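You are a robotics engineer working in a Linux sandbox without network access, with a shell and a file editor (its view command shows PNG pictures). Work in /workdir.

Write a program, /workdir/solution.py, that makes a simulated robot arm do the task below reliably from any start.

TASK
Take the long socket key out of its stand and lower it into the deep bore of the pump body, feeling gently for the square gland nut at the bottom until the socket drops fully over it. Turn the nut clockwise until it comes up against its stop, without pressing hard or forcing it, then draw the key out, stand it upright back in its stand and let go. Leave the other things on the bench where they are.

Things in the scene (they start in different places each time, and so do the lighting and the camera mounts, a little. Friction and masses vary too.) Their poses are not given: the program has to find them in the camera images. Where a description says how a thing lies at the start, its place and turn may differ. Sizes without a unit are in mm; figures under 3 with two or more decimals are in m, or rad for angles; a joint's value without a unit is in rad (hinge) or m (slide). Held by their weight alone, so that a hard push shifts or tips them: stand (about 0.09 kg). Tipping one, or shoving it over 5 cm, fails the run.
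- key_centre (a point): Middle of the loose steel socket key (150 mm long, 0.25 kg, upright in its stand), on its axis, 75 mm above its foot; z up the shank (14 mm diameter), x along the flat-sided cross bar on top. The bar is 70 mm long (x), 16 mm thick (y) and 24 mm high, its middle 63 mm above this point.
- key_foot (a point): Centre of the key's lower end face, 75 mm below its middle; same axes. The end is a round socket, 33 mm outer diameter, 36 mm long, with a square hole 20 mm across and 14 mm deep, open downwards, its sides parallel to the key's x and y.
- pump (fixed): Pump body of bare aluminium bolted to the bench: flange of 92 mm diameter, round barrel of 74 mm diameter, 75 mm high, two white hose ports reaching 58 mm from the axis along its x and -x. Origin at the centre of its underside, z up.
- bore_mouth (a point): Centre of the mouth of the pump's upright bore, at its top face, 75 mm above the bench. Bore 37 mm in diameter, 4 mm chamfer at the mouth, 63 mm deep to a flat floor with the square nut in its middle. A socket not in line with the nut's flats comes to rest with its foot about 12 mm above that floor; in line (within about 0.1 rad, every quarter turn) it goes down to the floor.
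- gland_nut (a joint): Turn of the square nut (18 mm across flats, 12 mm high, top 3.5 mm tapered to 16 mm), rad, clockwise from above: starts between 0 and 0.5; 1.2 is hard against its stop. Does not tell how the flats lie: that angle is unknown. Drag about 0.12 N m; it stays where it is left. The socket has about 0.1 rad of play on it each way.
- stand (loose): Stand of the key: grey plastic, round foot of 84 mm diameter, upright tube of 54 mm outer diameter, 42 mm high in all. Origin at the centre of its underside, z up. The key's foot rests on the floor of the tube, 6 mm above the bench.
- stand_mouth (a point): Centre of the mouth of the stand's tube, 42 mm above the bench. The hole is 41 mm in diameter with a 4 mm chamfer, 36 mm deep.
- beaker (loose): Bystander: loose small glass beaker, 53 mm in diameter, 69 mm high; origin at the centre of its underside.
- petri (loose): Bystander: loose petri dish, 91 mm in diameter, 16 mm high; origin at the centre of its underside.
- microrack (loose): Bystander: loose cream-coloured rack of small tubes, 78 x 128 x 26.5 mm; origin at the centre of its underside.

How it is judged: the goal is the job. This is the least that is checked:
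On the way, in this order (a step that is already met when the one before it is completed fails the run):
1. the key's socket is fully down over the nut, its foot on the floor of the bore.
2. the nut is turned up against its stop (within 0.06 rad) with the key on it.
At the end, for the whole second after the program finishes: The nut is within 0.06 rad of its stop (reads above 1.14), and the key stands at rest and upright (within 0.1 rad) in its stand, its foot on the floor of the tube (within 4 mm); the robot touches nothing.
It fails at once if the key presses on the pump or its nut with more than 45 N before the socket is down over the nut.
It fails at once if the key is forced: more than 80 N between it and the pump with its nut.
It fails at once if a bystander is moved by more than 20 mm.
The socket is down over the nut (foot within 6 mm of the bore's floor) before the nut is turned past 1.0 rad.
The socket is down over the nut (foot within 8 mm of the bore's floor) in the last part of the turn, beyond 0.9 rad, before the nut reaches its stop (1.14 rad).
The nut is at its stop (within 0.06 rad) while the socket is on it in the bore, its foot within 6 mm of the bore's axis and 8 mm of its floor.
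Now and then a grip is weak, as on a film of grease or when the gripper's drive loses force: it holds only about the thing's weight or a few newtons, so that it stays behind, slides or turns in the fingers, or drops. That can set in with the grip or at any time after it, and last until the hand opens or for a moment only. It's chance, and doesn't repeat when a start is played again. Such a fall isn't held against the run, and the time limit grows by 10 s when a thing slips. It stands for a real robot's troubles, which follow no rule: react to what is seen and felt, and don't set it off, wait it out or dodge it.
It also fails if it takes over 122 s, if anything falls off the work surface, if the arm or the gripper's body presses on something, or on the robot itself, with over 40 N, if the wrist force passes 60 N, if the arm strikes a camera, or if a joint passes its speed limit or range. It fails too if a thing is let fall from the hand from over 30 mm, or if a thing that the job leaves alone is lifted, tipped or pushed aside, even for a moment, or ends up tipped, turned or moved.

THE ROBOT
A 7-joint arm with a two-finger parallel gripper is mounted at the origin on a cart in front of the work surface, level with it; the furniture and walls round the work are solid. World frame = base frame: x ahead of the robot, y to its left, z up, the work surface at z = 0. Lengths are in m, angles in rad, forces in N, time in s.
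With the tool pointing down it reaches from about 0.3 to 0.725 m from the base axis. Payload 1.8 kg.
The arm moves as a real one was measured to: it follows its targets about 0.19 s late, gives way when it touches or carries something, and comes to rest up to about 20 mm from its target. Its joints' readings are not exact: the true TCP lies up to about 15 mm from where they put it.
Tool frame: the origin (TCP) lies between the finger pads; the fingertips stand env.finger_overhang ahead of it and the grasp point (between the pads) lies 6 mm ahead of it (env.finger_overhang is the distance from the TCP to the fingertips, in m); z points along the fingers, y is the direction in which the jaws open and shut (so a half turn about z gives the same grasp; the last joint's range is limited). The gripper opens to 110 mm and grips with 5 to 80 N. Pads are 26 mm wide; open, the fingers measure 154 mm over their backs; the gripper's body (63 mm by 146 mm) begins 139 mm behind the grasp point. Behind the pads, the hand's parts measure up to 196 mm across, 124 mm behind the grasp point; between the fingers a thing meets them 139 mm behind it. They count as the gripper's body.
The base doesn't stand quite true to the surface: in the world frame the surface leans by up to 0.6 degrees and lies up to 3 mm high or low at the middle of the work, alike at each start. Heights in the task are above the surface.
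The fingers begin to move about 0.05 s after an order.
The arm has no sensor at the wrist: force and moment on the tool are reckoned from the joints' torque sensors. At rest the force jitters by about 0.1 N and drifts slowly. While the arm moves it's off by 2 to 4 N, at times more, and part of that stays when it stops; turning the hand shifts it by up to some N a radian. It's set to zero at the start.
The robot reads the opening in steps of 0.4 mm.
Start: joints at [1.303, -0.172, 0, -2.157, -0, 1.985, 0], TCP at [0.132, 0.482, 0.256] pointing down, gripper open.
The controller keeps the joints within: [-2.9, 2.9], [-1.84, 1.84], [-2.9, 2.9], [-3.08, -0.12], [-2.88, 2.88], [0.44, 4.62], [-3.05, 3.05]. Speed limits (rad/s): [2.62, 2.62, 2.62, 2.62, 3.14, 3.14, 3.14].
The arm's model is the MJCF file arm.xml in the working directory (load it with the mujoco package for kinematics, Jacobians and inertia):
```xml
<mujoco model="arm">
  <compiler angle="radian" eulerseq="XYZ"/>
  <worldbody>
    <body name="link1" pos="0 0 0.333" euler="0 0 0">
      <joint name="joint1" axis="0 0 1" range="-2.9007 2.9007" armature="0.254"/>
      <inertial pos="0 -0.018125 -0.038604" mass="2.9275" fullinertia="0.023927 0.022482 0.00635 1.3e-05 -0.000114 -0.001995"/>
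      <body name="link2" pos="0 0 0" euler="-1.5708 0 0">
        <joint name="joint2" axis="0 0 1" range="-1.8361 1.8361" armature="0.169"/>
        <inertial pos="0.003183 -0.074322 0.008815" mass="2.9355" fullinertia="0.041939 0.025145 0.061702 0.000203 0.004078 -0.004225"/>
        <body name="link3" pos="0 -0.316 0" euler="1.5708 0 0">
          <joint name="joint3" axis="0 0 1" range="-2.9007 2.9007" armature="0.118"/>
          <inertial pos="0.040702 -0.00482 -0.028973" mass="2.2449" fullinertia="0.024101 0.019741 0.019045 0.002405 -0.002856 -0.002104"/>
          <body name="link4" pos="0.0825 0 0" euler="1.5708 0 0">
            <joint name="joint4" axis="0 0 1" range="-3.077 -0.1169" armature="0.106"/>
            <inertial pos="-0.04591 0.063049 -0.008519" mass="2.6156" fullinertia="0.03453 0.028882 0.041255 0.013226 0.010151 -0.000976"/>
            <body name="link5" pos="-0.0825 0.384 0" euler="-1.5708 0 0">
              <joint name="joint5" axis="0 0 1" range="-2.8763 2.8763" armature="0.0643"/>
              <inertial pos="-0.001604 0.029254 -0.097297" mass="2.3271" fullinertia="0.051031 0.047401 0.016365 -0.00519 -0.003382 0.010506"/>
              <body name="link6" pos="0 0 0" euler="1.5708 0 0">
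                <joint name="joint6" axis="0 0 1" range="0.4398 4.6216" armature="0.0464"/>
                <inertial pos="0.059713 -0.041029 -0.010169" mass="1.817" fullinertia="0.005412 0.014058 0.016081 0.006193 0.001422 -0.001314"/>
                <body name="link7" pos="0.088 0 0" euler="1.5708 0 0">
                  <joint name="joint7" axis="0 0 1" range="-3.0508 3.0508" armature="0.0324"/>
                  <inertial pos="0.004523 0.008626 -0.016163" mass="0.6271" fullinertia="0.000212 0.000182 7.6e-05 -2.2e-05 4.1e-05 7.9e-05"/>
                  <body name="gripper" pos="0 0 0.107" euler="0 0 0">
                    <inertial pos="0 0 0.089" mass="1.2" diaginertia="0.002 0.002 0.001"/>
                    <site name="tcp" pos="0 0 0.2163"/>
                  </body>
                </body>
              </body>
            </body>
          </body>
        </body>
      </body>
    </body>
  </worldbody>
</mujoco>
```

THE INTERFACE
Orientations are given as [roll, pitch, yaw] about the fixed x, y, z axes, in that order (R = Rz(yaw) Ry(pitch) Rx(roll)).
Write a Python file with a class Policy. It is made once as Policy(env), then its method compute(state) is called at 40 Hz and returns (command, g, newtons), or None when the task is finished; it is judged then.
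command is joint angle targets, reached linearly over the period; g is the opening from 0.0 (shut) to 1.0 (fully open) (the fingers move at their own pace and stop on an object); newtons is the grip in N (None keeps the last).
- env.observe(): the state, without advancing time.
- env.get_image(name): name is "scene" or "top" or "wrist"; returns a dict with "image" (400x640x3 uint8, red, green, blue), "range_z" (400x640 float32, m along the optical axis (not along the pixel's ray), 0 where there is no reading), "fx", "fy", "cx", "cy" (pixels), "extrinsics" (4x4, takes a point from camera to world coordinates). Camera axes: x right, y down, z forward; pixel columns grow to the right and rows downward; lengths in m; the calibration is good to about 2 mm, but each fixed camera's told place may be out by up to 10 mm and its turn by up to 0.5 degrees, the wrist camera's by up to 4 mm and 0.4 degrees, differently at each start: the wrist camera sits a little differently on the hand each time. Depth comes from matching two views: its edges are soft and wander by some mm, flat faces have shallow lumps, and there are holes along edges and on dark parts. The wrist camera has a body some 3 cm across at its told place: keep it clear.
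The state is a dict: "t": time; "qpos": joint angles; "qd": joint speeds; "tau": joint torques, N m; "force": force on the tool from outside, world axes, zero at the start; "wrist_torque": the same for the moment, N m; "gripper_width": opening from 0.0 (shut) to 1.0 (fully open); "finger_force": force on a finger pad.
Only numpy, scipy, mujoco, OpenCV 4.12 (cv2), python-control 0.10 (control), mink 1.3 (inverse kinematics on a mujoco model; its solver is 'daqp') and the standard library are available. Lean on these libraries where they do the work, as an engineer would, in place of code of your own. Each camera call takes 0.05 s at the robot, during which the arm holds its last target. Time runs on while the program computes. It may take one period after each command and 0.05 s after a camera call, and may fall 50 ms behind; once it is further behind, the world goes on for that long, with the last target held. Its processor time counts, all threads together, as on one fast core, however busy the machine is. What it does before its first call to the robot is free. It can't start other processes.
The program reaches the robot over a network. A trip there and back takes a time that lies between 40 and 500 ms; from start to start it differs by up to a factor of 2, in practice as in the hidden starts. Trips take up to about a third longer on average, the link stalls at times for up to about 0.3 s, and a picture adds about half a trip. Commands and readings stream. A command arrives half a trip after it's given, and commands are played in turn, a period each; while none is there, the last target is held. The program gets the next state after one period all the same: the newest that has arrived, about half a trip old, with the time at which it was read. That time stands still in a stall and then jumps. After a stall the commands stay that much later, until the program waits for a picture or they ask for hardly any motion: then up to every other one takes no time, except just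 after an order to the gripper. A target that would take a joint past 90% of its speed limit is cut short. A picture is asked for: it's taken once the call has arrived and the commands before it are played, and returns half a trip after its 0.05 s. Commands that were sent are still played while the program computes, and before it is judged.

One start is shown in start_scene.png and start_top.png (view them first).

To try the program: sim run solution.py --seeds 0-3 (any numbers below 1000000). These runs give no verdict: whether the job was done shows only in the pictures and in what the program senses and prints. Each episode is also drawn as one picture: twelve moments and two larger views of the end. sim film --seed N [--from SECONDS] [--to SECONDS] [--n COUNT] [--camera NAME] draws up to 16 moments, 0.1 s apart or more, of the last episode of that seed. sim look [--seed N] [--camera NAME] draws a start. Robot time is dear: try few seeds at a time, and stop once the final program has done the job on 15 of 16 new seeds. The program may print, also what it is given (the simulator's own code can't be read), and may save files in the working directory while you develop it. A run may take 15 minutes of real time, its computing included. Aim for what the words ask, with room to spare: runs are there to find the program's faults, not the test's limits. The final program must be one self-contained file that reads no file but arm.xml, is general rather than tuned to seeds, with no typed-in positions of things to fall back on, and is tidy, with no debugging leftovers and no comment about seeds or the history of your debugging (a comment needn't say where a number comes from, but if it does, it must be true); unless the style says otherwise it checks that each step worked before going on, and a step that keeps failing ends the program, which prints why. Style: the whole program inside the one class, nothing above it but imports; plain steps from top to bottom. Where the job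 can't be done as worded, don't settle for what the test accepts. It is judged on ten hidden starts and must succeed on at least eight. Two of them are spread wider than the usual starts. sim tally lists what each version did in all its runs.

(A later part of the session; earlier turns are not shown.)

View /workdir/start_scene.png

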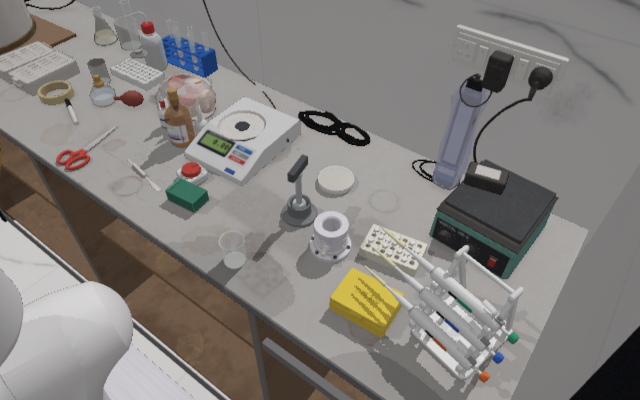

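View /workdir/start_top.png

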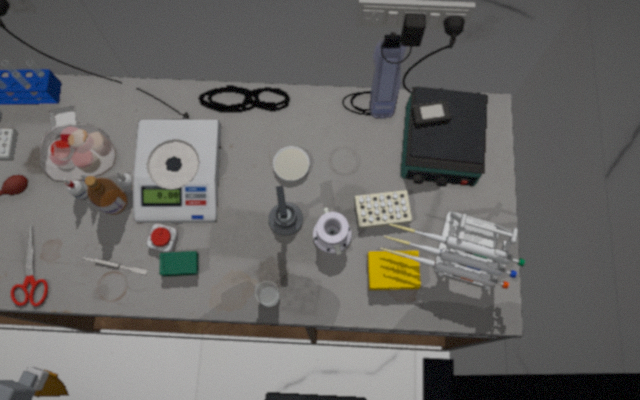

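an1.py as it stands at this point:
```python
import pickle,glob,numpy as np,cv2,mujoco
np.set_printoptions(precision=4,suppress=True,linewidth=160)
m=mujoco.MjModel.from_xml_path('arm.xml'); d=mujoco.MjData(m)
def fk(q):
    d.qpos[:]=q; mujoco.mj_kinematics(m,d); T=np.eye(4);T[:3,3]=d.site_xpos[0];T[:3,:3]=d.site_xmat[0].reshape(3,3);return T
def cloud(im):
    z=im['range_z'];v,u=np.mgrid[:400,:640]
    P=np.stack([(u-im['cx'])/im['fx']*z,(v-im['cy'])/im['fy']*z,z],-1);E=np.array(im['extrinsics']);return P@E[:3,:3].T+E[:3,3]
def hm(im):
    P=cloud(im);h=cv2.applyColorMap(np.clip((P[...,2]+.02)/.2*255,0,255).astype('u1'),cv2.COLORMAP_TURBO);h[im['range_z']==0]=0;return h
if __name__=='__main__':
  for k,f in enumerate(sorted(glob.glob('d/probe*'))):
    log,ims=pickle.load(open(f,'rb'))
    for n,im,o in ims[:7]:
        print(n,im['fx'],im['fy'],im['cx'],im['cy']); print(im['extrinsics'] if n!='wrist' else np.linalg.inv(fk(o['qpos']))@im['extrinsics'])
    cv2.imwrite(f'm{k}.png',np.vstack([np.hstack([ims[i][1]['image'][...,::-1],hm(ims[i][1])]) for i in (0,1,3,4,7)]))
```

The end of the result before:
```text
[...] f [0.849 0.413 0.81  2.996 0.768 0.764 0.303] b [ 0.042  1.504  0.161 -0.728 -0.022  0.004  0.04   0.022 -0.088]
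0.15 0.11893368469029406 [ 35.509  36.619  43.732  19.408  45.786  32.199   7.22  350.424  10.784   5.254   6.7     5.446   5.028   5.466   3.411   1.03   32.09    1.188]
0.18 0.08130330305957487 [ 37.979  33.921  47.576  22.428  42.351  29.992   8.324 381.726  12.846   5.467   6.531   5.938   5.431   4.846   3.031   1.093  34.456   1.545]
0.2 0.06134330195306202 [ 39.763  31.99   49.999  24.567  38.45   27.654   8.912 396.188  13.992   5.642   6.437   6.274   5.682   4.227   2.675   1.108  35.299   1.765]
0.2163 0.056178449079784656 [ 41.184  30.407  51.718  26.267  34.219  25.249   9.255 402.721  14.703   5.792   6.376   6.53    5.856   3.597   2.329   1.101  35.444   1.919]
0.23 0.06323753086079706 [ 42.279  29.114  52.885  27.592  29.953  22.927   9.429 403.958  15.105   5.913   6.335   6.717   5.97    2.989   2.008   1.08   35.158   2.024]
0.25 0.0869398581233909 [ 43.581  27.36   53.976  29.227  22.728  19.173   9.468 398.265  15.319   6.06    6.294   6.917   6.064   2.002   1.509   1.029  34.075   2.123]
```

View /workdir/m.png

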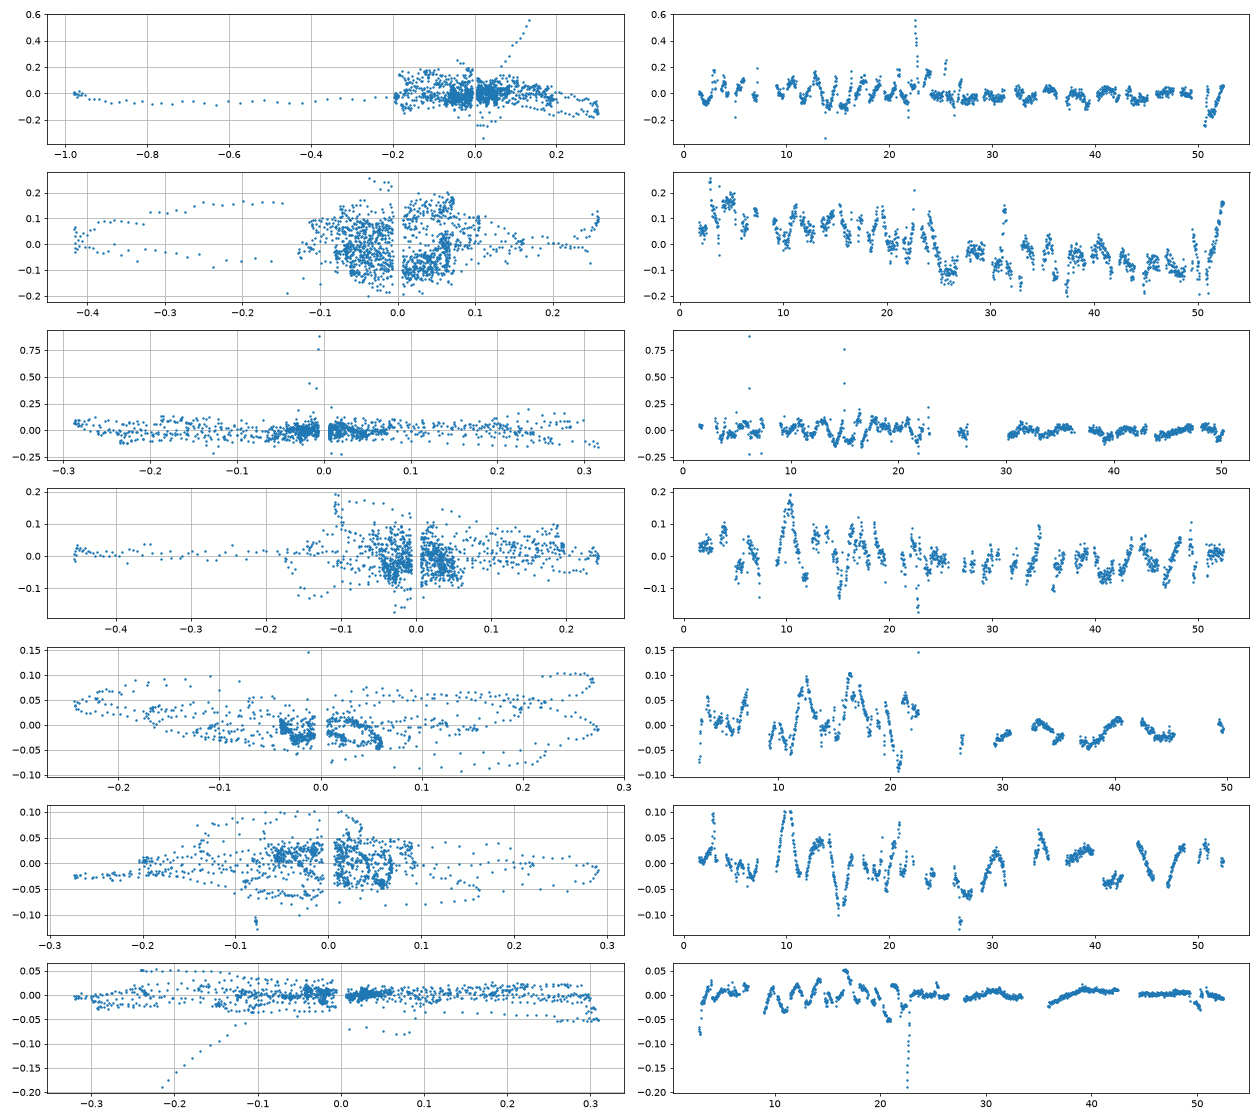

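```bash
cd /workdir; cat > an3.py <<'E'
from an1 import *
import matplotlib.pyplot as plt
f,a=plt.subplots(4,4,figsize=(20,18))
for k,fn in enumerate(sorted(glob.glob('d/probe*'))):
    log,ims=pickle.load(open(fn,'rb'))
    for n,im,o in ims:
        P=cloud(im)[im['range_z']>0];S=P[(abs(P[:,2])<.03)&(P[:,0]>.36)&(P[:,0]<.75)&(abs(P[:,1])<.3)]
        if len(S)<100:continue
        for th in (.02,.01,.005,.003,.003):
            A=np.c_[S[:,:2]-[.55,0],np.ones(len(S))];w=np.linalg.lstsq(A,S[:,2],rcond=None)[0];r=S[:,2]-A@w;S=S[abs(r)<th]
        print(k,n,w,r.std())
    im,o=ims[7][1:];P=cloud(im)[im['range_z']>0]
    S=P[(P[:,2]>.05)&(P[:,2]<.17)&(abs(P[:,1])<.2)]
    a[2*k,0].scatter(S[:,0],S[:,1],c=S[:,2],s=2,cmap='turbo');a[2*k,0].axis('equal')
    S=P[(P[:,2]<.17)&(abs(P[:,1])<.12)&(P[:,0]>.4)]
    a[2*k,1].plot(S[:,0],S[:,2],'.',ms=1);a[2*k,1].axis('equal');a[2*k,2].plot(S[:,1],S[:,2],'.',ms=1);a[2*k,2].axis('equal')
    a[2*k,3].plot([l[0]['t'] for l in log],[[l[0]['tau'][6],l[0]['wrist_torque'][2]] for l in log])
    im,o=ims[4][1:];P=cloud(im)[im['range_z']>0];T=fk(o['qpos']);S=(P-T[:3,3])@T[:3,:3];S=S[(S[:,2]<.035)&(S[:,2]>-.08)]
    for j,(u,v) in enumerate(((1,2),(0,2),(1,0))):
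        a[2*k+1,j].plot(S[:,u],S[:,v],'.',ms=1);a[2*k+1,j].axis('equal');a[2*k+1,j].grid()
    a[2*k+1,3].imshow(im['image'][190:330,140:440])
plt.tight_layout();plt.savefig('m.png',dpi=90)
E
python an3.py
```

View /workdir/m.png

```text
0 top [-0.0009  0.0018 -0.0022] 0.0016468092189663856
0 scene [0.0019 0.0013 0.0021] 0.0014683467389909543
0 wrist [0.01   0.0042 0.0108] 0.0008913108167686327
0 wrist [ 0.014  -0.015   0.0107] 0.000977468923962152
0 wrist [ 0.0139 -0.0139  0.0106] 0.0008844104302975896
0 wrist [ 0.0146 -0.016   0.0107] 0.0008942768363072945
0 wrist [ 0.0155 -0.0122  0.0106] 0.0008781569240428518
0 wrist [ 0.0153 -0.0131  0.0103] 0.0008773688063736725
0 wrist [ 0.0156 -0.0133  0.0102] 0.0008852730214621587
0 wrist [ 0.0156 -0.0133  0.0102] 0.0008884328546909202
0 wrist [ 0.0156 -0.0132  0.0103] 0.0008888591247184956
0 scene [0.0018 0.0017 0.002 ] 0.0014782878636012125
0 top [-0.0009  0.002  -0.0024] 0.001632470112830383
1 top [0.0009 0.     0.0112] 0.0016467557246840488
1 scene [0.002  0.004  0.0017] 0.001482722189381242
1 wrist [0.0176 0.0074 0.0113] 0.0008941867943825938
1 wrist [ 0.0156 -0.0197  0.0098] 0.0009723078447070991
1 wrist [ 0.0155 -0.0187  0.0098] 0.0008813072662415057
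1 wrist [ 0.0195 -0.0162  0.0101] 0.0008938763738929065
1 wrist [ 0.0121 -0.0156  0.0094] 0.0008791355558254361
1 wrist [ 0.0173 -0.0179  0.0095] 0.000869478470284163
1 wrist [ 0.0174 -0.0181  0.0094] 0.0008813659327147214
1 wrist [ 0.0174 -0.0181  0.0094] 0.0008824256406519514
1 wrist [ 0.0174 -0.0179  0.0095] 0.0008849163465245521
1 scene [0.0014 0.0045 0.0017] 0.0014856496419202645
1 top [0.0047 0.     0.0113] 0.0016312250353965802
```

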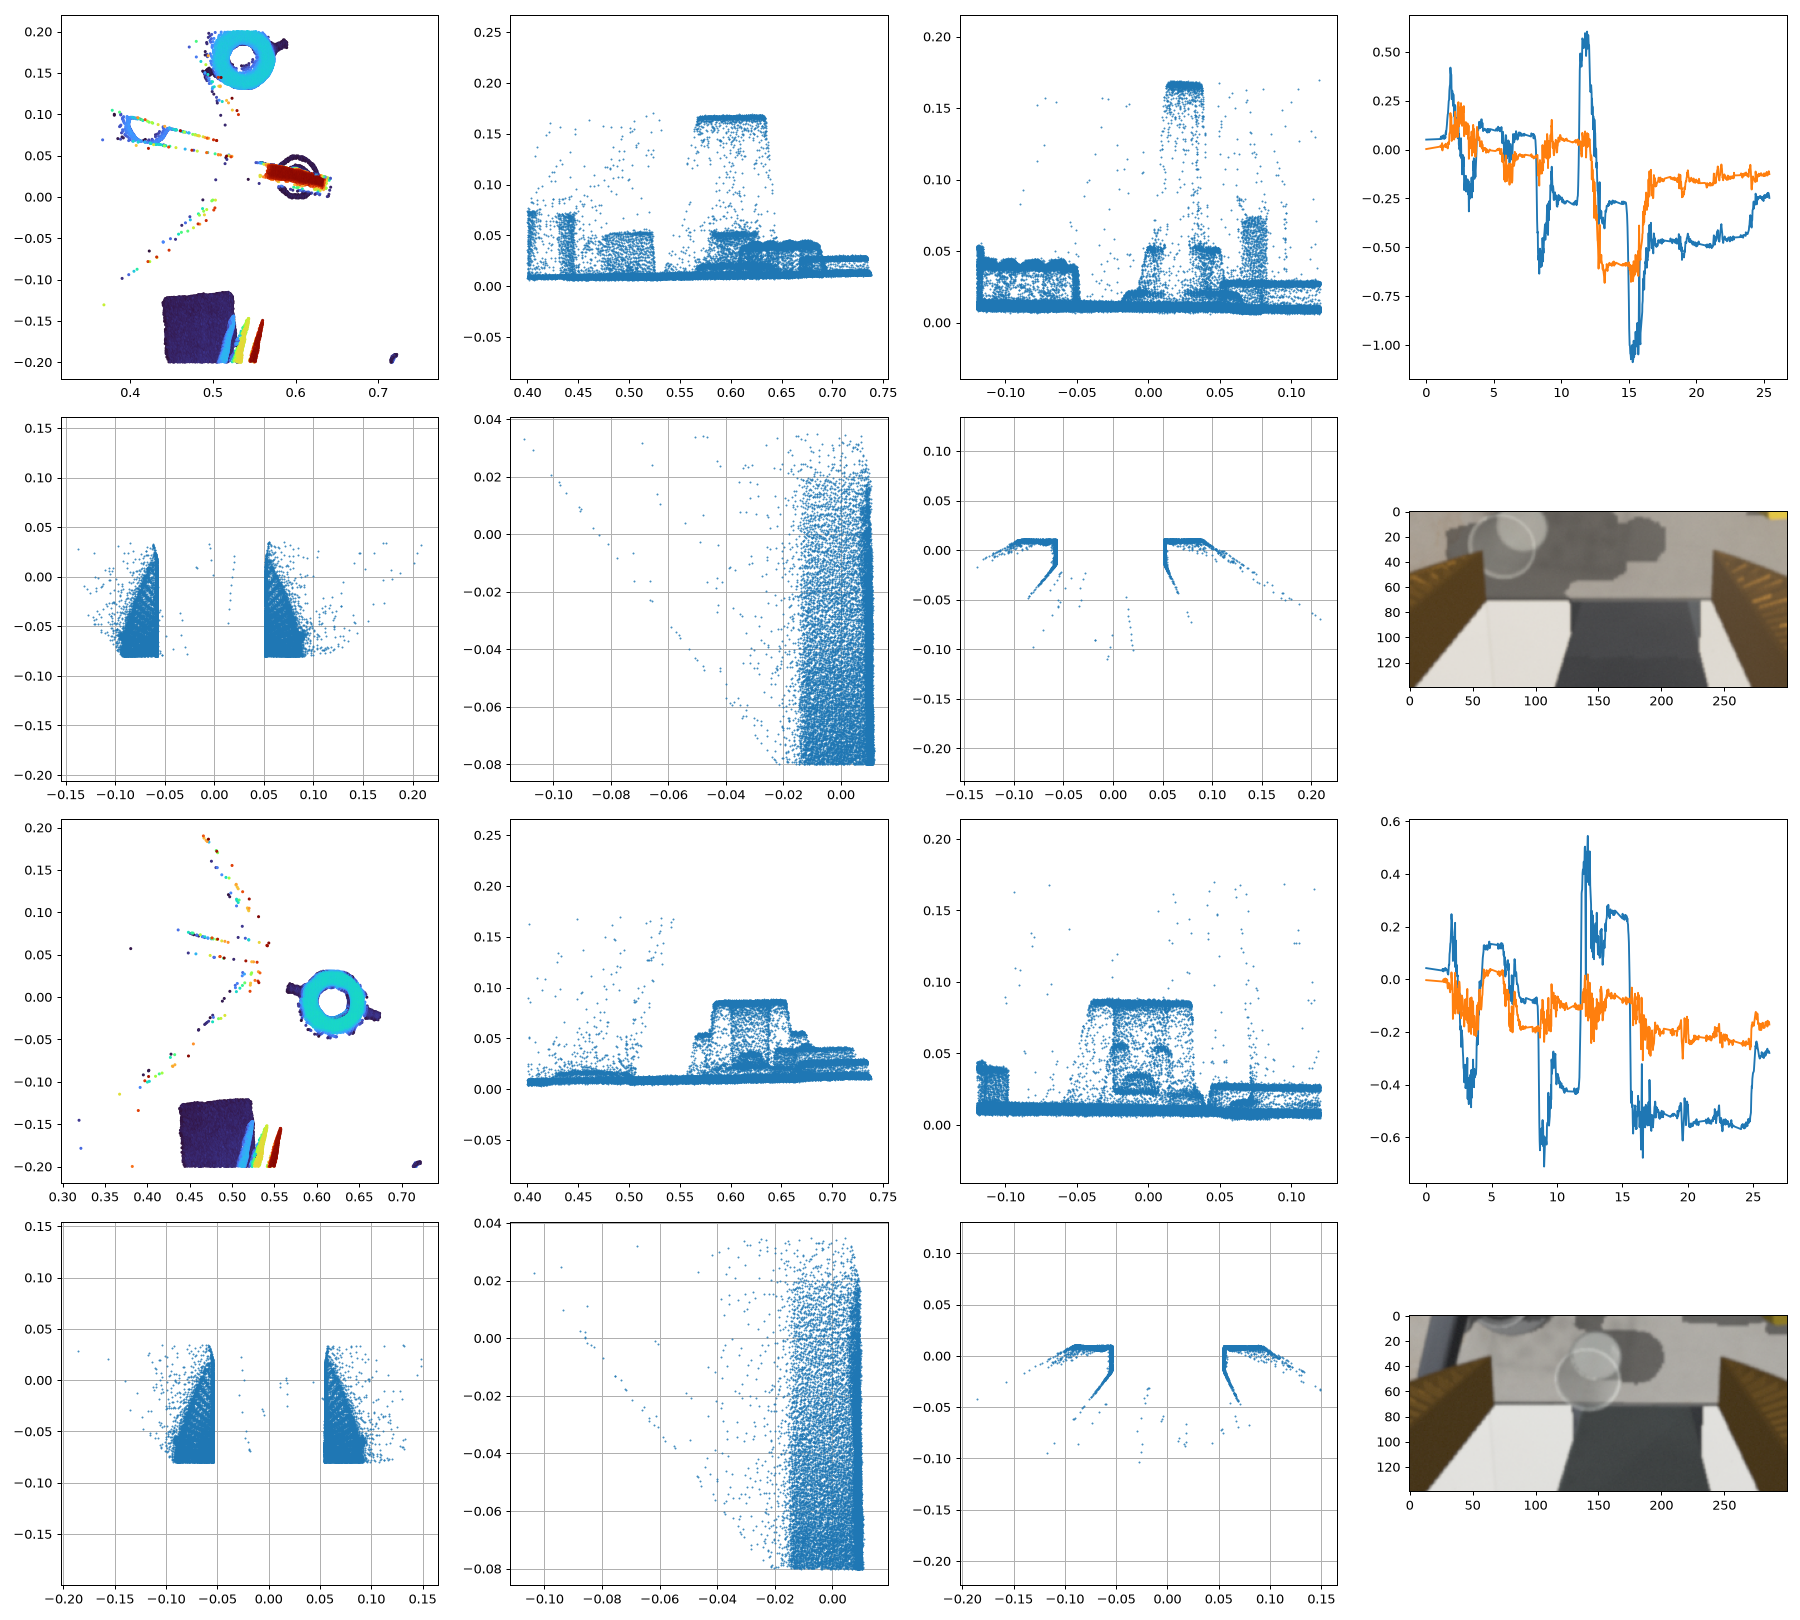

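```bash
cd /workdir; python -c "
import scipy,mink,inspect;print(scipy.__version__);print(inspect.signature(mink.solve_ik));print([x for x in dir(mink.SE3) if x[0]!='_'])"
cat > v0.py <<'E'
import cv2
import mink
import mujoco
import numpy as np
from scipy.optimize import least_squares
from scipy.spatial.transform import Rotation


class Policy:
    DT = 0.025
    JOINT_K = np.array([40, 30.3, 51.4, 26.1, 34, 25.2, 9.3])
    JOINT_D = np.array([5.6, 6.3, 6.5, 5.8, 3.6, 2.3, 1.1])
    FLANGE_K = np.repeat([403, 14.7], 3)
    FLANGE_D = np.repeat([35.6, 1.9], 3)
    FRICTION = np.array([0.85, 1.28, 0.81, 0.82, 0.77, 0.76, 0.30])
    BIAS = np.array([0.04, 1.5, 0.16, -0.73, -0.02, 0.0, 0.04])

    def __init__(self, env):
        self.env = env
        self.model = mujoco.MjModel.from_xml_path("arm.xml")
        self.data = mujoco.MjData(self.model)
        self.ik = mink.Configuration(self.model)
        self.reach = mink.FrameTask("tcp", "site", 1.0, 0.5)
        self.elbow = mink.PostureTask(self.model, [0, 0, 0.1, 0, 0, 0, 0])
        self.elbow.set_target(np.zeros(7))
        self.limits = [mink.ConfigurationLimit(self.model)]
        self.opening, self.newtons, self.load = 1.0, 20.0, 0.0
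        self.shift = np.zeros(3)
        self.steps = self.job()

    def compute(self, state):
        self.state = state
        return next(self.steps, None)

    def job(self):
        self.q = np.array(self.state["qpos"]); self.v = np.zeros(7)
        self.lag = 0.5
        top = self.look("top")
        key, s1 = self.match(top, "bar", 0.156, np.array([0.5, 0, 0]), 0.45, 0.0025)
        pump, s2 = self.match(top, "pump", 0.075, np.array([0.5, 0, 0]), 0.45, 0.0025)
        print(key[:3, 3], s1, pump[:3, 3], s2)
        down = self.pose(z=0.14, roll=np.pi)
        yield from self.move(self.pose(z=0.1) @ pump @ down @ self.pose(x=-0.01), 2.5)
        yield from self.settle()
        view = self.look("wrist")
        pump, s2 = self.match(view, "pump", 0.075, pump[:3, 3], 0.03, 0.001)
        yield from self.move(key @ self.pose(z=0.095) @ down, 1.5)
        yield from self.settle()
        view = self.look("wrist")
        key, s1 = self.match(view, "bar", 0.156, key[:3, 3], 0.03, 0.001)
        stand, s3 = self.match(view, "stand", 0.042, key[:3, 3], 0.03, 0.001)
        print(key[:3, 3], s1, pump[:3, 3], s2, stand[:3, 3], s3)
        self.opening = 0.5
        yield from self.move(key @ self.pose(z=0.05) @ down, 0.8)
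        yield from self.move(key @ self.pose(z=0.006) @ down, 1.0)
        yield from self.settle()
        self.look("wrist")
        self.opening, self.newtons = 0, 30
        yield from self.hold(1.5)
        self.look("wrist")
        self.load = 2.45
        yield from self.move(key @ self.pose(z=0.095) @ down, 1.2)
        yield from self.settle()
        self.look("wrist")
        yield from self.move(pump @ self.pose(z=0.095) @ down, 1.5)
        yield from self.settle()
        self.look("wrist")
        self.look("scene")
        yield from self.move(key @ self.pose(z=0.095) @ down, 1.5)
        yield from self.move(key @ self.pose(z=0.055) @ down, 0.8)
        yield from self.settle()
        self.look("wrist")
        yield from self.move(key @ self.pose(z=0.004) @ down, 1.5)
        yield from self.settle()
        self.opening, self.load = 0.5, 0
        yield from self.hold(1.0)
        yield from self.move(key @ self.pose(z=0.095) @ down, 1.2)
        yield from self.settle()
        self.look("wrist")

    @staticmethod
    def pose(x=0.0, y=0.0, z=0.0, roll=0.0, pitch=0.0, yaw=0.0):
        pose = np.eye(4)
        pose[:3, :3] = Rotation.from_euler("xyz", [roll, pitch, yaw]).as_matrix()
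        pose[:3, 3] = x, y, z
        return pose

    def tool(self, q):
        self.data.qpos[:] = q
        mujoco.mj_forward(self.model, self.data)
        pose = np.eye(4)
        pose[:3, :3] = self.data.site("tcp").xmat.reshape(3, 3)
        pose[:3, 3] = self.data.site("tcp").xpos
        return pose

    def solve(self, pose):
        self.ik.update(self.q)
        self.reach.set_target(mink.SE3.from_matrix(pose))
        for _ in range(2):
            step = mink.solve_ik(self.ik, [self.reach, self.elbow], 1.0, "daqp", 1e-6, limits=self.limits)
            self.ik.integrate_inplace(step, 1.0)
        return self.ik.q

    def command(self, q):
        v = (q - self.q) / self.DT
        a = np.clip((v - self.v) / self.DT, -4, 4)
        self.q, self.v = q, v
        self.tool(q)
        flange, tcp, inertial = np.zeros((6, 7)), np.zeros((3, 7)), np.zeros(7)
        mujoco.mj_jacBody(self.model, self.data, flange[:3], flange[3:], self.model.body("gripper").id)
        mujoco.mj_jacSite(self.model, self.data, tcp, None, 0)
        mujoco.mj_mulM(self.model, self.data, inertial, a)
        stiffness = np.diag(self.JOINT_K) + flange.T * self.FLANGE_K @ flange
        damping = np.diag(self.JOINT_D) + flange.T * self.FLANGE_D @ flange
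        torque = inertial + damping @ v + self.FRICTION * np.tanh(v / 0.001) - self.BIAS + tcp[2] * self.load
        return q + np.linalg.solve(stiffness, torque), self.opening, self.newtons

    def hold(self, seconds):
        for _ in range(round(seconds / self.DT)):
            yield self.command(self.q)

    def settle(self):
        yield from self.hold(self.lag + 0.1)
        e = np.linalg.inv(self.tool(self.q)) @ self.tool(self.state['qpos'])
        print('t %.1f' % self.state['t'], 'err', (e[:3, 3] * 1e3).round(1), (Rotation.from_matrix(e[:3, :3]).as_rotvec() * 1e3).round(1), ((self.state['qpos']-self.q)*1e3).round(1), self.state['gripper_width'], self.state['finger_force'])

    def move(self, goal, seconds):
        start = self.tool(self.q)
        turn = Rotation.from_matrix(goal[:3, :3] @ start[:3, :3].T).as_rotvec()
        for u in np.linspace(0, 1, round(seconds / self.DT) + 1)[1:]:
            s = u ** 3 * (10 - 15 * u + 6 * u * u)
            pose = start + s * (goal - start)
            pose[:3, :3] = Rotation.from_rotvec(s * turn).as_matrix() @ start[:3, :3]
            yield self.command(self.solve(pose))

    def look(self, name):
        shot = self.env.get_image(name)
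        self.state = self.env.observe()
        return self.unpack(shot)

    def unpack(self, shot):
        camera = np.array(shot["extrinsics"], float)
        lens = np.array([[shot["fx"], 0, shot["cx"]], [0, shot["fy"], shot["cy"]], [0, 0, 1]])
        depth = np.where(shot["range_z"] > 0, shot["range_z"], np.nan)
        rows, cols = np.indices(depth.shape)
        points = np.dstack([cols * depth, rows * depth, depth]) @ (camera[:3, :3] @ np.linalg.inv(lens)).T + camera[:3, 3]
        flat = points[::5, ::5].reshape(-1, 3)
        flat = flat[(abs(flat[:, 2]) < 0.03) & (abs(np.hypot(flat[:, 0], flat[:, 1]) - 0.55) < 0.25)]
        basis = np.c_[flat[:, :2], np.ones(len(flat))]
        plane = np.array([0, 0, np.median(flat[:, 2])])
        for band in (0.008, 0.005, 0.003, 0.002):
            near = abs(basis @ plane - flat[:, 2]) < band
            plane = np.linalg.lstsq(basis[near], flat[near, 2], rcond=None)[0]
        bench = self.pose(z=plane[2], roll=np.arctan(plane[1]), pitch=-np.arctan(plane[0]))
        return dict(points=points, height=((points - bench[:3, 3]) @ bench[:3, 2]).astype(np.float32), bench=bench,
                    project=lens @ np.linalg.inv(camera)[:3])

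    def match(self, view, shape, height, near, radius, cell):
        half, pad = round(radius / cell), round(0.055 / cell)
        origin = view["bench"].copy()
        origin = origin @ self.pose(*(np.linalg.inv(origin) @ np.r_[near, 1])[:2])
        corner = -(half + pad) * cell
        grid = np.array([[cell, 0, corner], [0, cell, corner], [0, 0, height], [0, 0, 1]])
        size = 2 * (half + pad) + 1
        above = cv2.warpPerspective(view["height"], view["project"] @ origin @ grid, (size, size),
                                    flags=cv2.INTER_NEAREST | cv2.WARP_INVERSE_MAP, borderValue=np.nan) - height
        seen = (abs(above) < 0.007).astype(np.float32) - (above <= -0.007)
        y, x = np.mgrid[-pad:pad + 1, -pad:pad + 1] * cell
        yaws = np.arange(-np.pi / 2, np.pi / 2, 0.04 if cell < .002 else .15) if shape == "bar" else [0.0]
        scores = []
        for yaw in yaws:
            if shape == "bar":
                edge = np.maximum(abs(x * np.cos(yaw) + y * np.sin(yaw)) - 0.035, abs(y * np.cos(yaw) - x * np.sin(yaw)) - 0.008)
            else:
                inner, outer = (0.020, 0.037) if shape == "pump" else (0.021, 0.027)
                edge = np.maximum(inner - np.hypot(x, y), np.hypot(x, y) - outer)
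            face, margin = edge < 0, (edge >= 0) & (edge < 0.01)
            template = (face / face.sum() - margin / margin.sum()).astype(np.float32) / 2
            scores.append(cv2.matchTemplate(seen, template, cv2.TM_CCORR))
        scores = np.array(scores)
        k, i, j = np.unravel_index(scores.argmax(), scores.shape)
        return origin @ self.pose((j - half) * cell, (i - half) * cell, yaw=yaws[k]), scores.max()
E
cat > wrap.txt <<'E'


import pickle as _pk, time as _time
_Base = Policy
class _Env:
    def __init__(s, env, owner): s.e = env; s.o = owner; s.finger_overhang = env.finger_overhang
    def observe(s): return s.e.observe()
    def get_image(s, n):
        im = s.e.get_image(n); s.o._ims.append((n, im, s.e.observe(), len(s.o._log))); return im
class Policy(_Base):
    def __init__(s, env):
        s._log = []; s._ims = []; s._dbg = []
        super().__init__(_Env(env, s))
    def _dump(s):
        fn = 'd/run_%d.pk' % (_time.time_ns() // 1000 % 10**11); print('LOG', fn)
        _pk.dump((s._log, s._ims, s._dbg), open(fn, 'wb'))
    def compute(s, st):
        try: r = super().compute(st)
        except Exception:
            import traceback; print(traceback.format_exc()); r = None
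        if r is None or st['t'] > 120: s._dump(); return None
        s._log.append((st, r, s.q.copy(), s.load))
        return r
E
cat > t0.py <<'E'
import pickle,glob,numpy as np,time
from v0 import Policy
p=Policy(None)
for f in sorted(glob.glob('d/probe*')):
    log,ims=pickle.load(open(f,'rb'))
    t=time.process_time();v=p.unpack(ims[0][1])
    for sh,h in (('bar',.156),('pump',.075)):
        T,s=p.match(v,sh,h,np.array([.5,0,0]),.45,.0025);print(sh,T[:3,3],s,time.process_time()-t)
        for i in (3,4,5,6,7,10):
            W,s=p.match(p.unpack(ims[i][1]),sh,h,T[:3,3],.03,.001);print('   ',W[:3,3].round(4),np.arctan2(W[1,0],W[0,0]),s)
E
python t0.py
```

```text
1.16.1
(configuration: mink.configuration.Configuration, tasks: Sequence[mink.tasks.task.BaseTask], dt: float, solver: str, damping: float = 1e-12, safety_break: bool = False, limits: Optional[Sequence[mink.limits.limit.Limit]] = None, constraints: Optional[Sequence[mink.tasks.task.Task]] = None, **kwargs) -> numpy.ndarray
['adjoint', 'apply', 'as_matrix', 'clamp', 'copy', 'exp', 'from_matrix', 'from_mocap_id', 'from_mocap_name', 'from_rotation', 'from_rotation_and_translation', 'from_translation', 'identity', 'interpolate', 'inverse', 'jlog', 'ljac', 'ljacinv', 'lminus', 'log', 'lplus', 'matrix_dim', 'minus', 'multiply', 'normalize', 'parameters', 'parameters_dim', 'plus', 'rjac', 'rjacinv', 'rminus', 'rotation', 'rplus', 'sample_uniform', 'space_dim', 'tangent_dim', 'translation']
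bar [ 0.58249519  0.04000601 -0.00225656] 0.49295425 0.12231472700000001
    [0.6003 0.0212 0.011 ] -0.21080370518984062 0.7490532
    [0.5983 0.0242 0.011 ] -0.13080017817344147 0.37983733
    [0.5983 0.0192 0.0111] -0.17079968112448154 0.86370605
    [0.6043 0.0222 0.0112] -0.21081419870151524 0.89432657
    [0.6023 0.0232 0.0107] -0.17080837593966883 0.8340545
    [0.6023 0.0232 0.0107] -0.21081320746967225 0.84210026
pump [ 0.52499621  0.18000545 -0.00173365] 0.68437207 1.0470580279999997
    [0.5369 0.1631 0.008 ] 0.0 0.8638753
    [0.5369 0.1651 0.0081] 0.0 0.8844623
    [0.5349 0.1612 0.0078] 1.355400496840831e-20 0.3428567
    [0.5418 0.1621 0.0085] -1.355415886353015e-20 0.1404136
    [0.5388 0.1651 0.0079] 0.0 0.8774757
    [0.5388 0.1651 0.0078] -1.355423583613356e-20 0.81556386
bar [ 0.51998782 -0.30499264  0.01113122] 0.5504143 0.08444384700000018
    [ 0.5289 -0.2749  0.0149] 1.188904180452022 0.52813786
    [ 0.4899 -0.2749  0.0139] -1.37107497559114 0.081055604
    [ 0.4899 -0.3349  0.0143] -1.5711171203935985 0.0
    [ 0.49   -0.3349  0.014 ] -1.570987340090394 0.0
    [ 0.5159 -0.2829  0.0139] 0.7090673466394896 2.336273e-19
    [ 0.5449 -0.2909  0.0146] 0.18919168952064808 2.170714e-18
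pump [0.61748799 0.00250729 0.01103246] 0.70279497 0.9808296529999998
    [ 0.6185 -0.0095  0.0111] 0.0 0.7953819
    [ 0.6185 -0.0075  0.011 ] 0.0 0.41586325
    [ 0.6205 -0.0095  0.0116] 0.0 0.8681055
    [ 0.6185 -0.0035  0.0103] 0.0 0.87717056
    [ 0.6195 -0.0065  0.0108] 2.7109243865170857e-20 0.87215805
    [ 0.6205 -0.0065  0.0108] 0.0 0.8789982
```

```bash
cd /workdir; cat > snap.py <<'E'
import pickle,time
class Policy:
    def __init__(s,env): s.env=env
    def compute(s,st):
        ims=[s.env.get_image(n) for n in ('top','scene','wrist')]
        print(s.env.observe()['t'])
        pickle.dump((ims,st),open(f'd/snap_{time.time_ns()}.pk','wb'))
E
sim run snap.py --seeds 10-21 | grep -v -e drawn -e peaks -e printed | paste - -
cat > t1.py <<'E'
import pickle,glob,numpy as np,matplotlib.pyplot as plt
from v0 import Policy
p=Policy(None)
f,a=plt.subplots(4,3,figsize=(20,16));a=a.ravel()
for k,fn in enumerate(sorted(glob.glob('d/snap*'))):
    ims,st=pickle.load(open(fn,'rb'));v=p.unpack(ims[0]);a[k].imshow(v['height'][110:330,180:500],vmin=0,vmax=.18,cmap='turbo')
    P=p.unpack(ims[2])['points'].reshape(-1,3);T=p.tool(st['qpos']);S=(P-T[:3,3])@T[:3,:3];S=S[(S[:,2]>-.04)&(S[:,2]<0)]
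    I=S[(abs(S[:,0])<.006)&(abs(S[:,1])<.07)];l,r=np.median(I[I[:,1]<0,1]),np.median(I[I[:,1]>0,1]);y=(l+r)/2
    F=S[(abs(S[:,1]-y)>.059)&(abs(S[:,1]-y)<.066)&(S[:,0]>0)]
    A=(P-T[:3,3])@T[:3,:3];A=A[(abs(A[:,1]-y)<.07)&(abs(A[:,0])<.02)&(A[:,2]<.04)&(A[:,2]>-.03)]
    print('y %.1f gap %.1f x %.1f'%(y*1e3,(r-l)*1e3,np.median(F[:,0])*1e3),np.percentile(A[:,2],[95,98]).round(4),v['bench'][2,2:].round(4))
plt.tight_layout();plt.savefig('m.png',dpi=80)
E
python t1.py
```

View /workdir/m.png

```text
seed 10: ran (2.98 s)	    1.5083
seed 11: ran (2.93 s)	    1.4667
seed 12: ran (2.86 s)	    1.4083
seed 13: ran (2.51 s)	    1.0917
seed 14: ran (2.56 s)	    1.125
seed 15: ran (2.84 s)	    1.4
seed 16: ran (2.99 s)	    1.525
seed 17: ran (2.83 s)	    1.3667
seed 18: ran (2.58 s)	    1.1417
seed 19: ran (3.23 s)	    1.75
seed 20: ran (2.49 s)	    1.0833
seed 21: ran (2.89 s)	    1.4333
12 run	
y -3.1 gap 110.3 x 8.7 [0.0187 0.0238] [ 1.e+00 -7.e-04]
y 0.7 gap 110.3 x 7.9 [0.0184 0.0245] [1.    0.004]
y 1.5 gap 109.5 x 10.8 [0.0159 0.023 ] [1.     0.0057]
y -0.9 gap 109.2 x 12.1 [0.0143 0.0212] [ 1.     -0.0028]
y 0.1 gap 109.8 x 9.0 [0.0168 0.0226] [1.     0.0057]
y -4.5 gap 109.9 x 11.1 [0.0148 0.0209] [1.     0.0016]
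y -1.2 gap 109.8 x 8.5 [0.0153 0.0223] [1.     0.0087]
y -1.3 gap 109.9 x 13.1 [0.0157 0.022 ] [1.     0.0015]
y -0.0 gap 109.9 x 8.6 [0.015  0.0219] [ 1.     -0.0025]
y -2.7 gap 109.6 x 10.1 [0.0176 0.0236] [1.e+00 7.e-04]
y -0.5 gap 110.4 x 10.7 [0.0164 0.0227] [1.     0.0101]
y -0.2 gap 109.4 x 12.3 [0.0156 0.022 ] [1.     0.0125]
```

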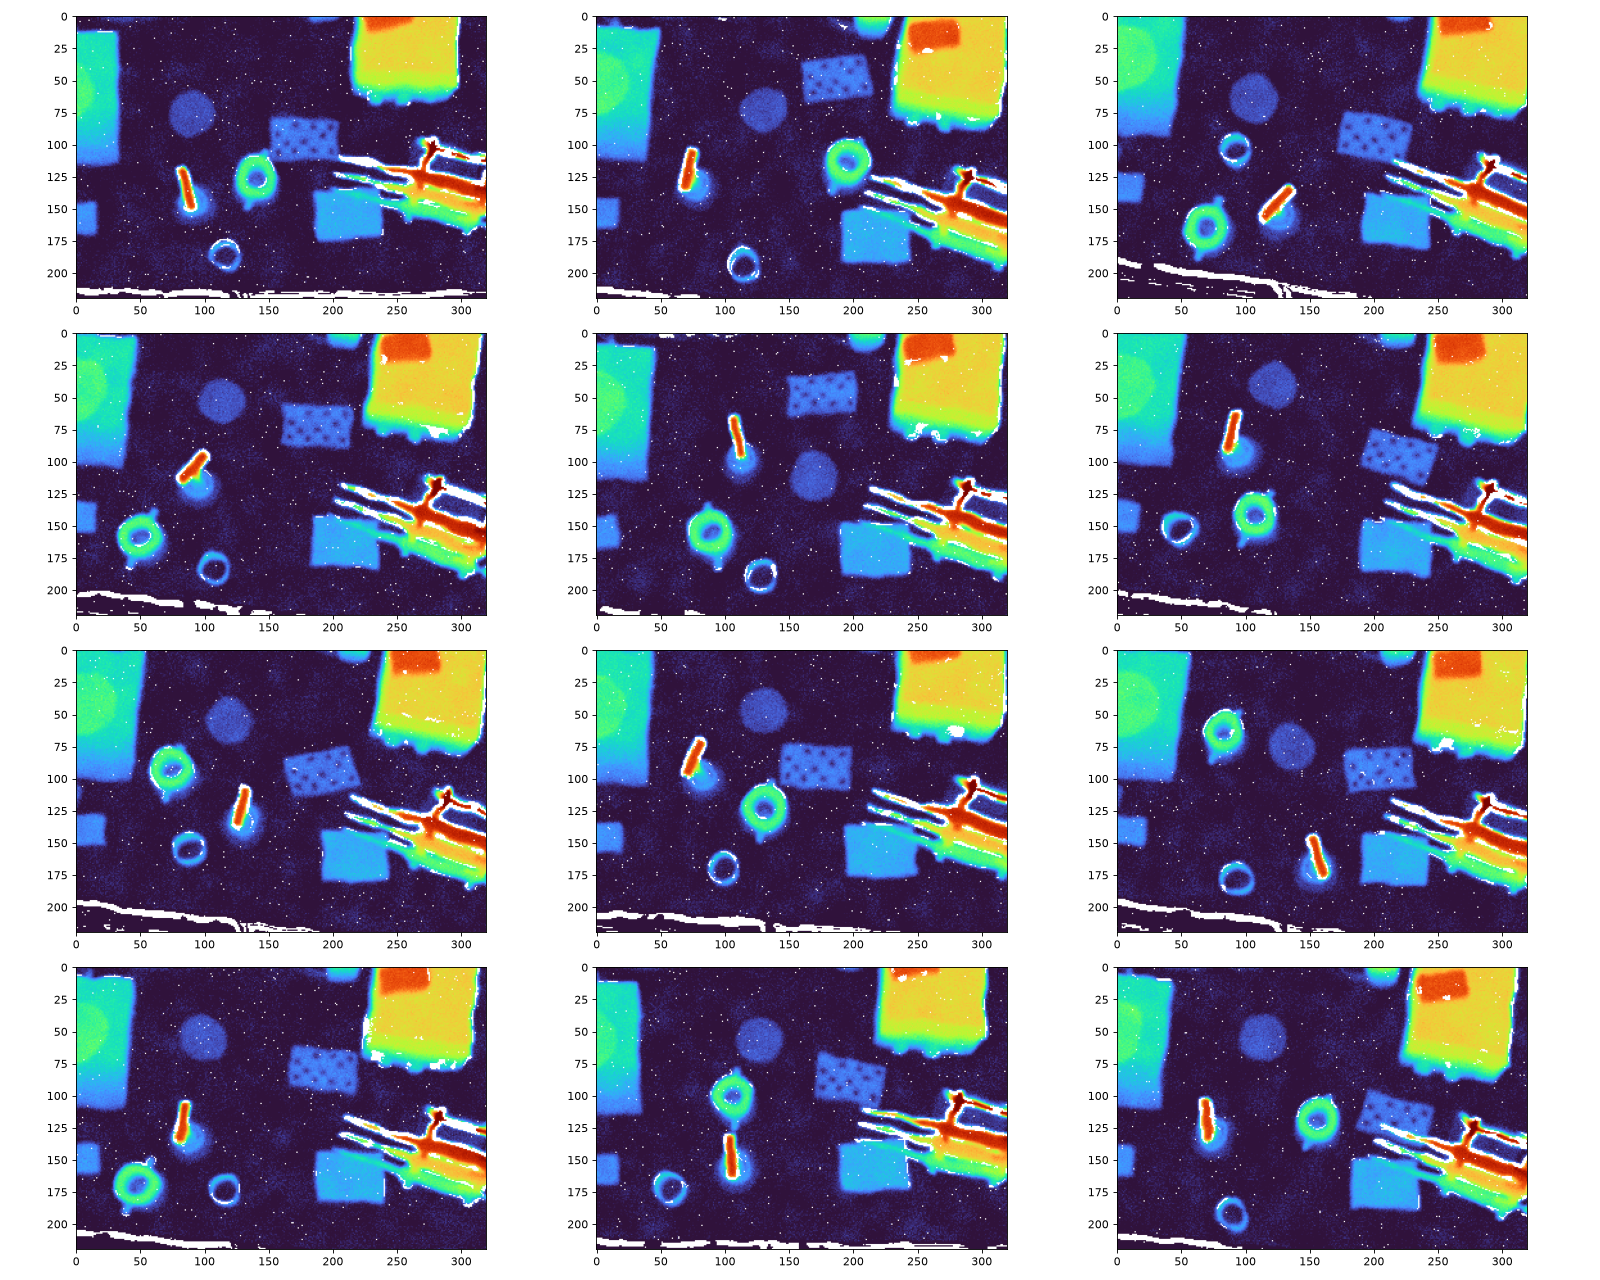

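```bash
cd /workdir; python - <<'E'
s=open('v0.py').read()
s=s.replace('''        seen = (abs(above) < 0.007).astype(np.float32) - (above <= -0.007)
''','''        coarse = cell > 0.002
        band, clear, fussy = (0.02, 0.035 if shape == "bar" else 0.015, 3) if coarse else (0.007, 0.01, 1)
        level = (abs(above) < band).astype(np.float32) - (above <= -band)
        filled = (above > -band).astype(np.float32) if coarse else level
''').replace('''            face, margin = edge < 0, (edge >= 0) & (edge < 0.01)
            template = (face / face.sum() - margin / margin.sum()).astype(np.float32) / 2
            scores.append(cv2.matchTemplate(seen, template, cv2.TM_CCORR))
''','''            face, margin = (edge < 0).astype(np.float32), ((edge >= 0) & (edge < clear)).astype(np.float32)
            scores.append(cv2.matchTemplate(level, face / face.sum(), cv2.TM_CCORR)
                          - fussy * cv2.matchTemplate(filled, margin / margin.sum(), cv2.TM_CCORR))
''').replace("scores = np.array(scores)","scores = self.scores = np.array(scores)").replace("round(0.055 / cell)","round(0.07 / cell)")
s=s.replace('''        self.lag = 0.5
''','''        self.lag = 0.5
        self.calibrate()
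''').replace('''    def unpack(self, shot):
        camera = np.array(shot["extrinsics"], float)
''','''    def calibrate(self):
        shot = self.env.get_image("wrist")
        self.state = self.env.observe()
        tool = self.tool(self.state["qpos"])
        self.mount = np.linalg.inv(tool) @ shot["extrinsics"]
        points = (self.unpack(shot)["points"].reshape(-1, 3) - tool[:3, 3]) @ tool[:3, :3]
        x, y = points[abs(points[:, 2] + 0.02) < 0.02, :2].T
        inner = (abs(x) < 0.006) & (abs(y) < 0.07)
        middle = (np.median(y[inner & (y < 0)]) + np.median(y[inner & (y > 0)])) / 2
        front = np.median(x[(abs(abs(y - middle) - 0.0625) < 0.0035) & (x > 0)])
        self.fix = np.linalg.inv(self.mount) @ self.pose(0.0105 - front, -middle) @ self.mount

    def unpack(self, shot, fix=np.eye(4)):
        camera = np.array(shot["extrinsics"], float) @ fix
''').replace("return self.unpack(shot)\n","return self.unpack(shot, self.fix if name == 'wrist' else np.eye(4))\n")
open('v0.py','w').write(s)
E
cat > t1.py <<'E'
import pickle,glob,numpy as np,time
from v0 import Policy
p=Policy(None)
L=[pickle.load(open(fn,'rb'))[0][0] for fn in sorted(glob.glob('d/snap*'))]+[pickle.load(open(fn,'rb'))[1][0][1] for fn in sorted(glob.glob('d/probe*'))]
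for im in L:
    v=p.unpack(im);o=''
    for sh,h in (('bar',.156),('pump',.075)):
        t=time.process_time();T,s=p.match(v,sh,h,np.array([.5,0,0]),.45,.0025);S=p.scores.max(0);i,j=np.unravel_index(S.argmax(),S.shape);S[max(0,i-16):i+16,max(0,j-16):j+16]=-9
        o+='%s %s %.2f %.2f/%.2f %.2fs  '%(sh,T[:2,3].round(3),np.arctan2(T[1,0],T[0,0]),s,S.max(),time.process_time()-t)
    print(o)
E
python t1.py
```

```text
bar [ 0.495 -0.362] 1.28 0.56/0.50 0.13s  pump [ 0.532 -0.005] -0.00 0.64/0.00 0.01s  
bar [ 0.485 -0.37 ] 1.28 0.54/0.49 0.10s  pump [ 0.585 -0.115] 0.00 0.58/0.00 0.01s  
bar [0.462 0.038] -0.67 0.58/0.57 0.10s  pump [0.42  0.155] 0.00 0.71/0.00 0.01s  
bar [0.558 0.11 ] -0.67 0.54/0.50 0.10s  pump [0.443 0.195] 0.00 0.61/0.00 0.01s  
bar [ 0.495 -0.355] 1.28 0.59/0.58 0.11s  pump [0.473 0.125] 0.00 0.67/0.00 0.01s  
bar [ 0.512 -0.3  ] 1.28 0.56/0.51 0.10s  pump [0.492 0.08 ] 0.00 0.65/0.00 0.01s  
bar [ 0.508 -0.312] 1.28 0.51/0.50 0.10s  pump [0.583 0.163] 0.00 0.68/0.00 0.01s  
bar [ 0.485 -0.358] 1.28 0.51/0.47 0.09s  pump [0.52  0.037] 0.00 0.76/0.00 0.01s  
bar [ 0.5  -0.36] 1.28 0.52/0.49 0.10s  pump [0.667 0.173] 0.00 0.49/0.00 0.01s  
bar [ 0.52  -0.298] 1.43 0.54/0.52 0.10s  pump [0.43 0.21] 0.00 0.65/0.00 0.01s  
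bar [ 0.495 -0.377] 1.28 0.55/0.52 0.11s  pump [0.588 0.068] -0.00 0.53/0.00 0.01s  
bar [0.54  0.147] 0.23 0.56/0.53 0.11s  pump [ 0.58  -0.035] -0.00 0.67/0.00 0.01s  
bar [ 0.505 -0.295] 1.28 0.54/0.50 0.12s  pump [0.522 0.18 ] 0.00 0.71/0.00 0.01s  
bar [0.457 0.105] -0.37 0.58/0.49 0.15s  pump [0.617 0.003] 0.00 0.65/0.00 0.02s
```

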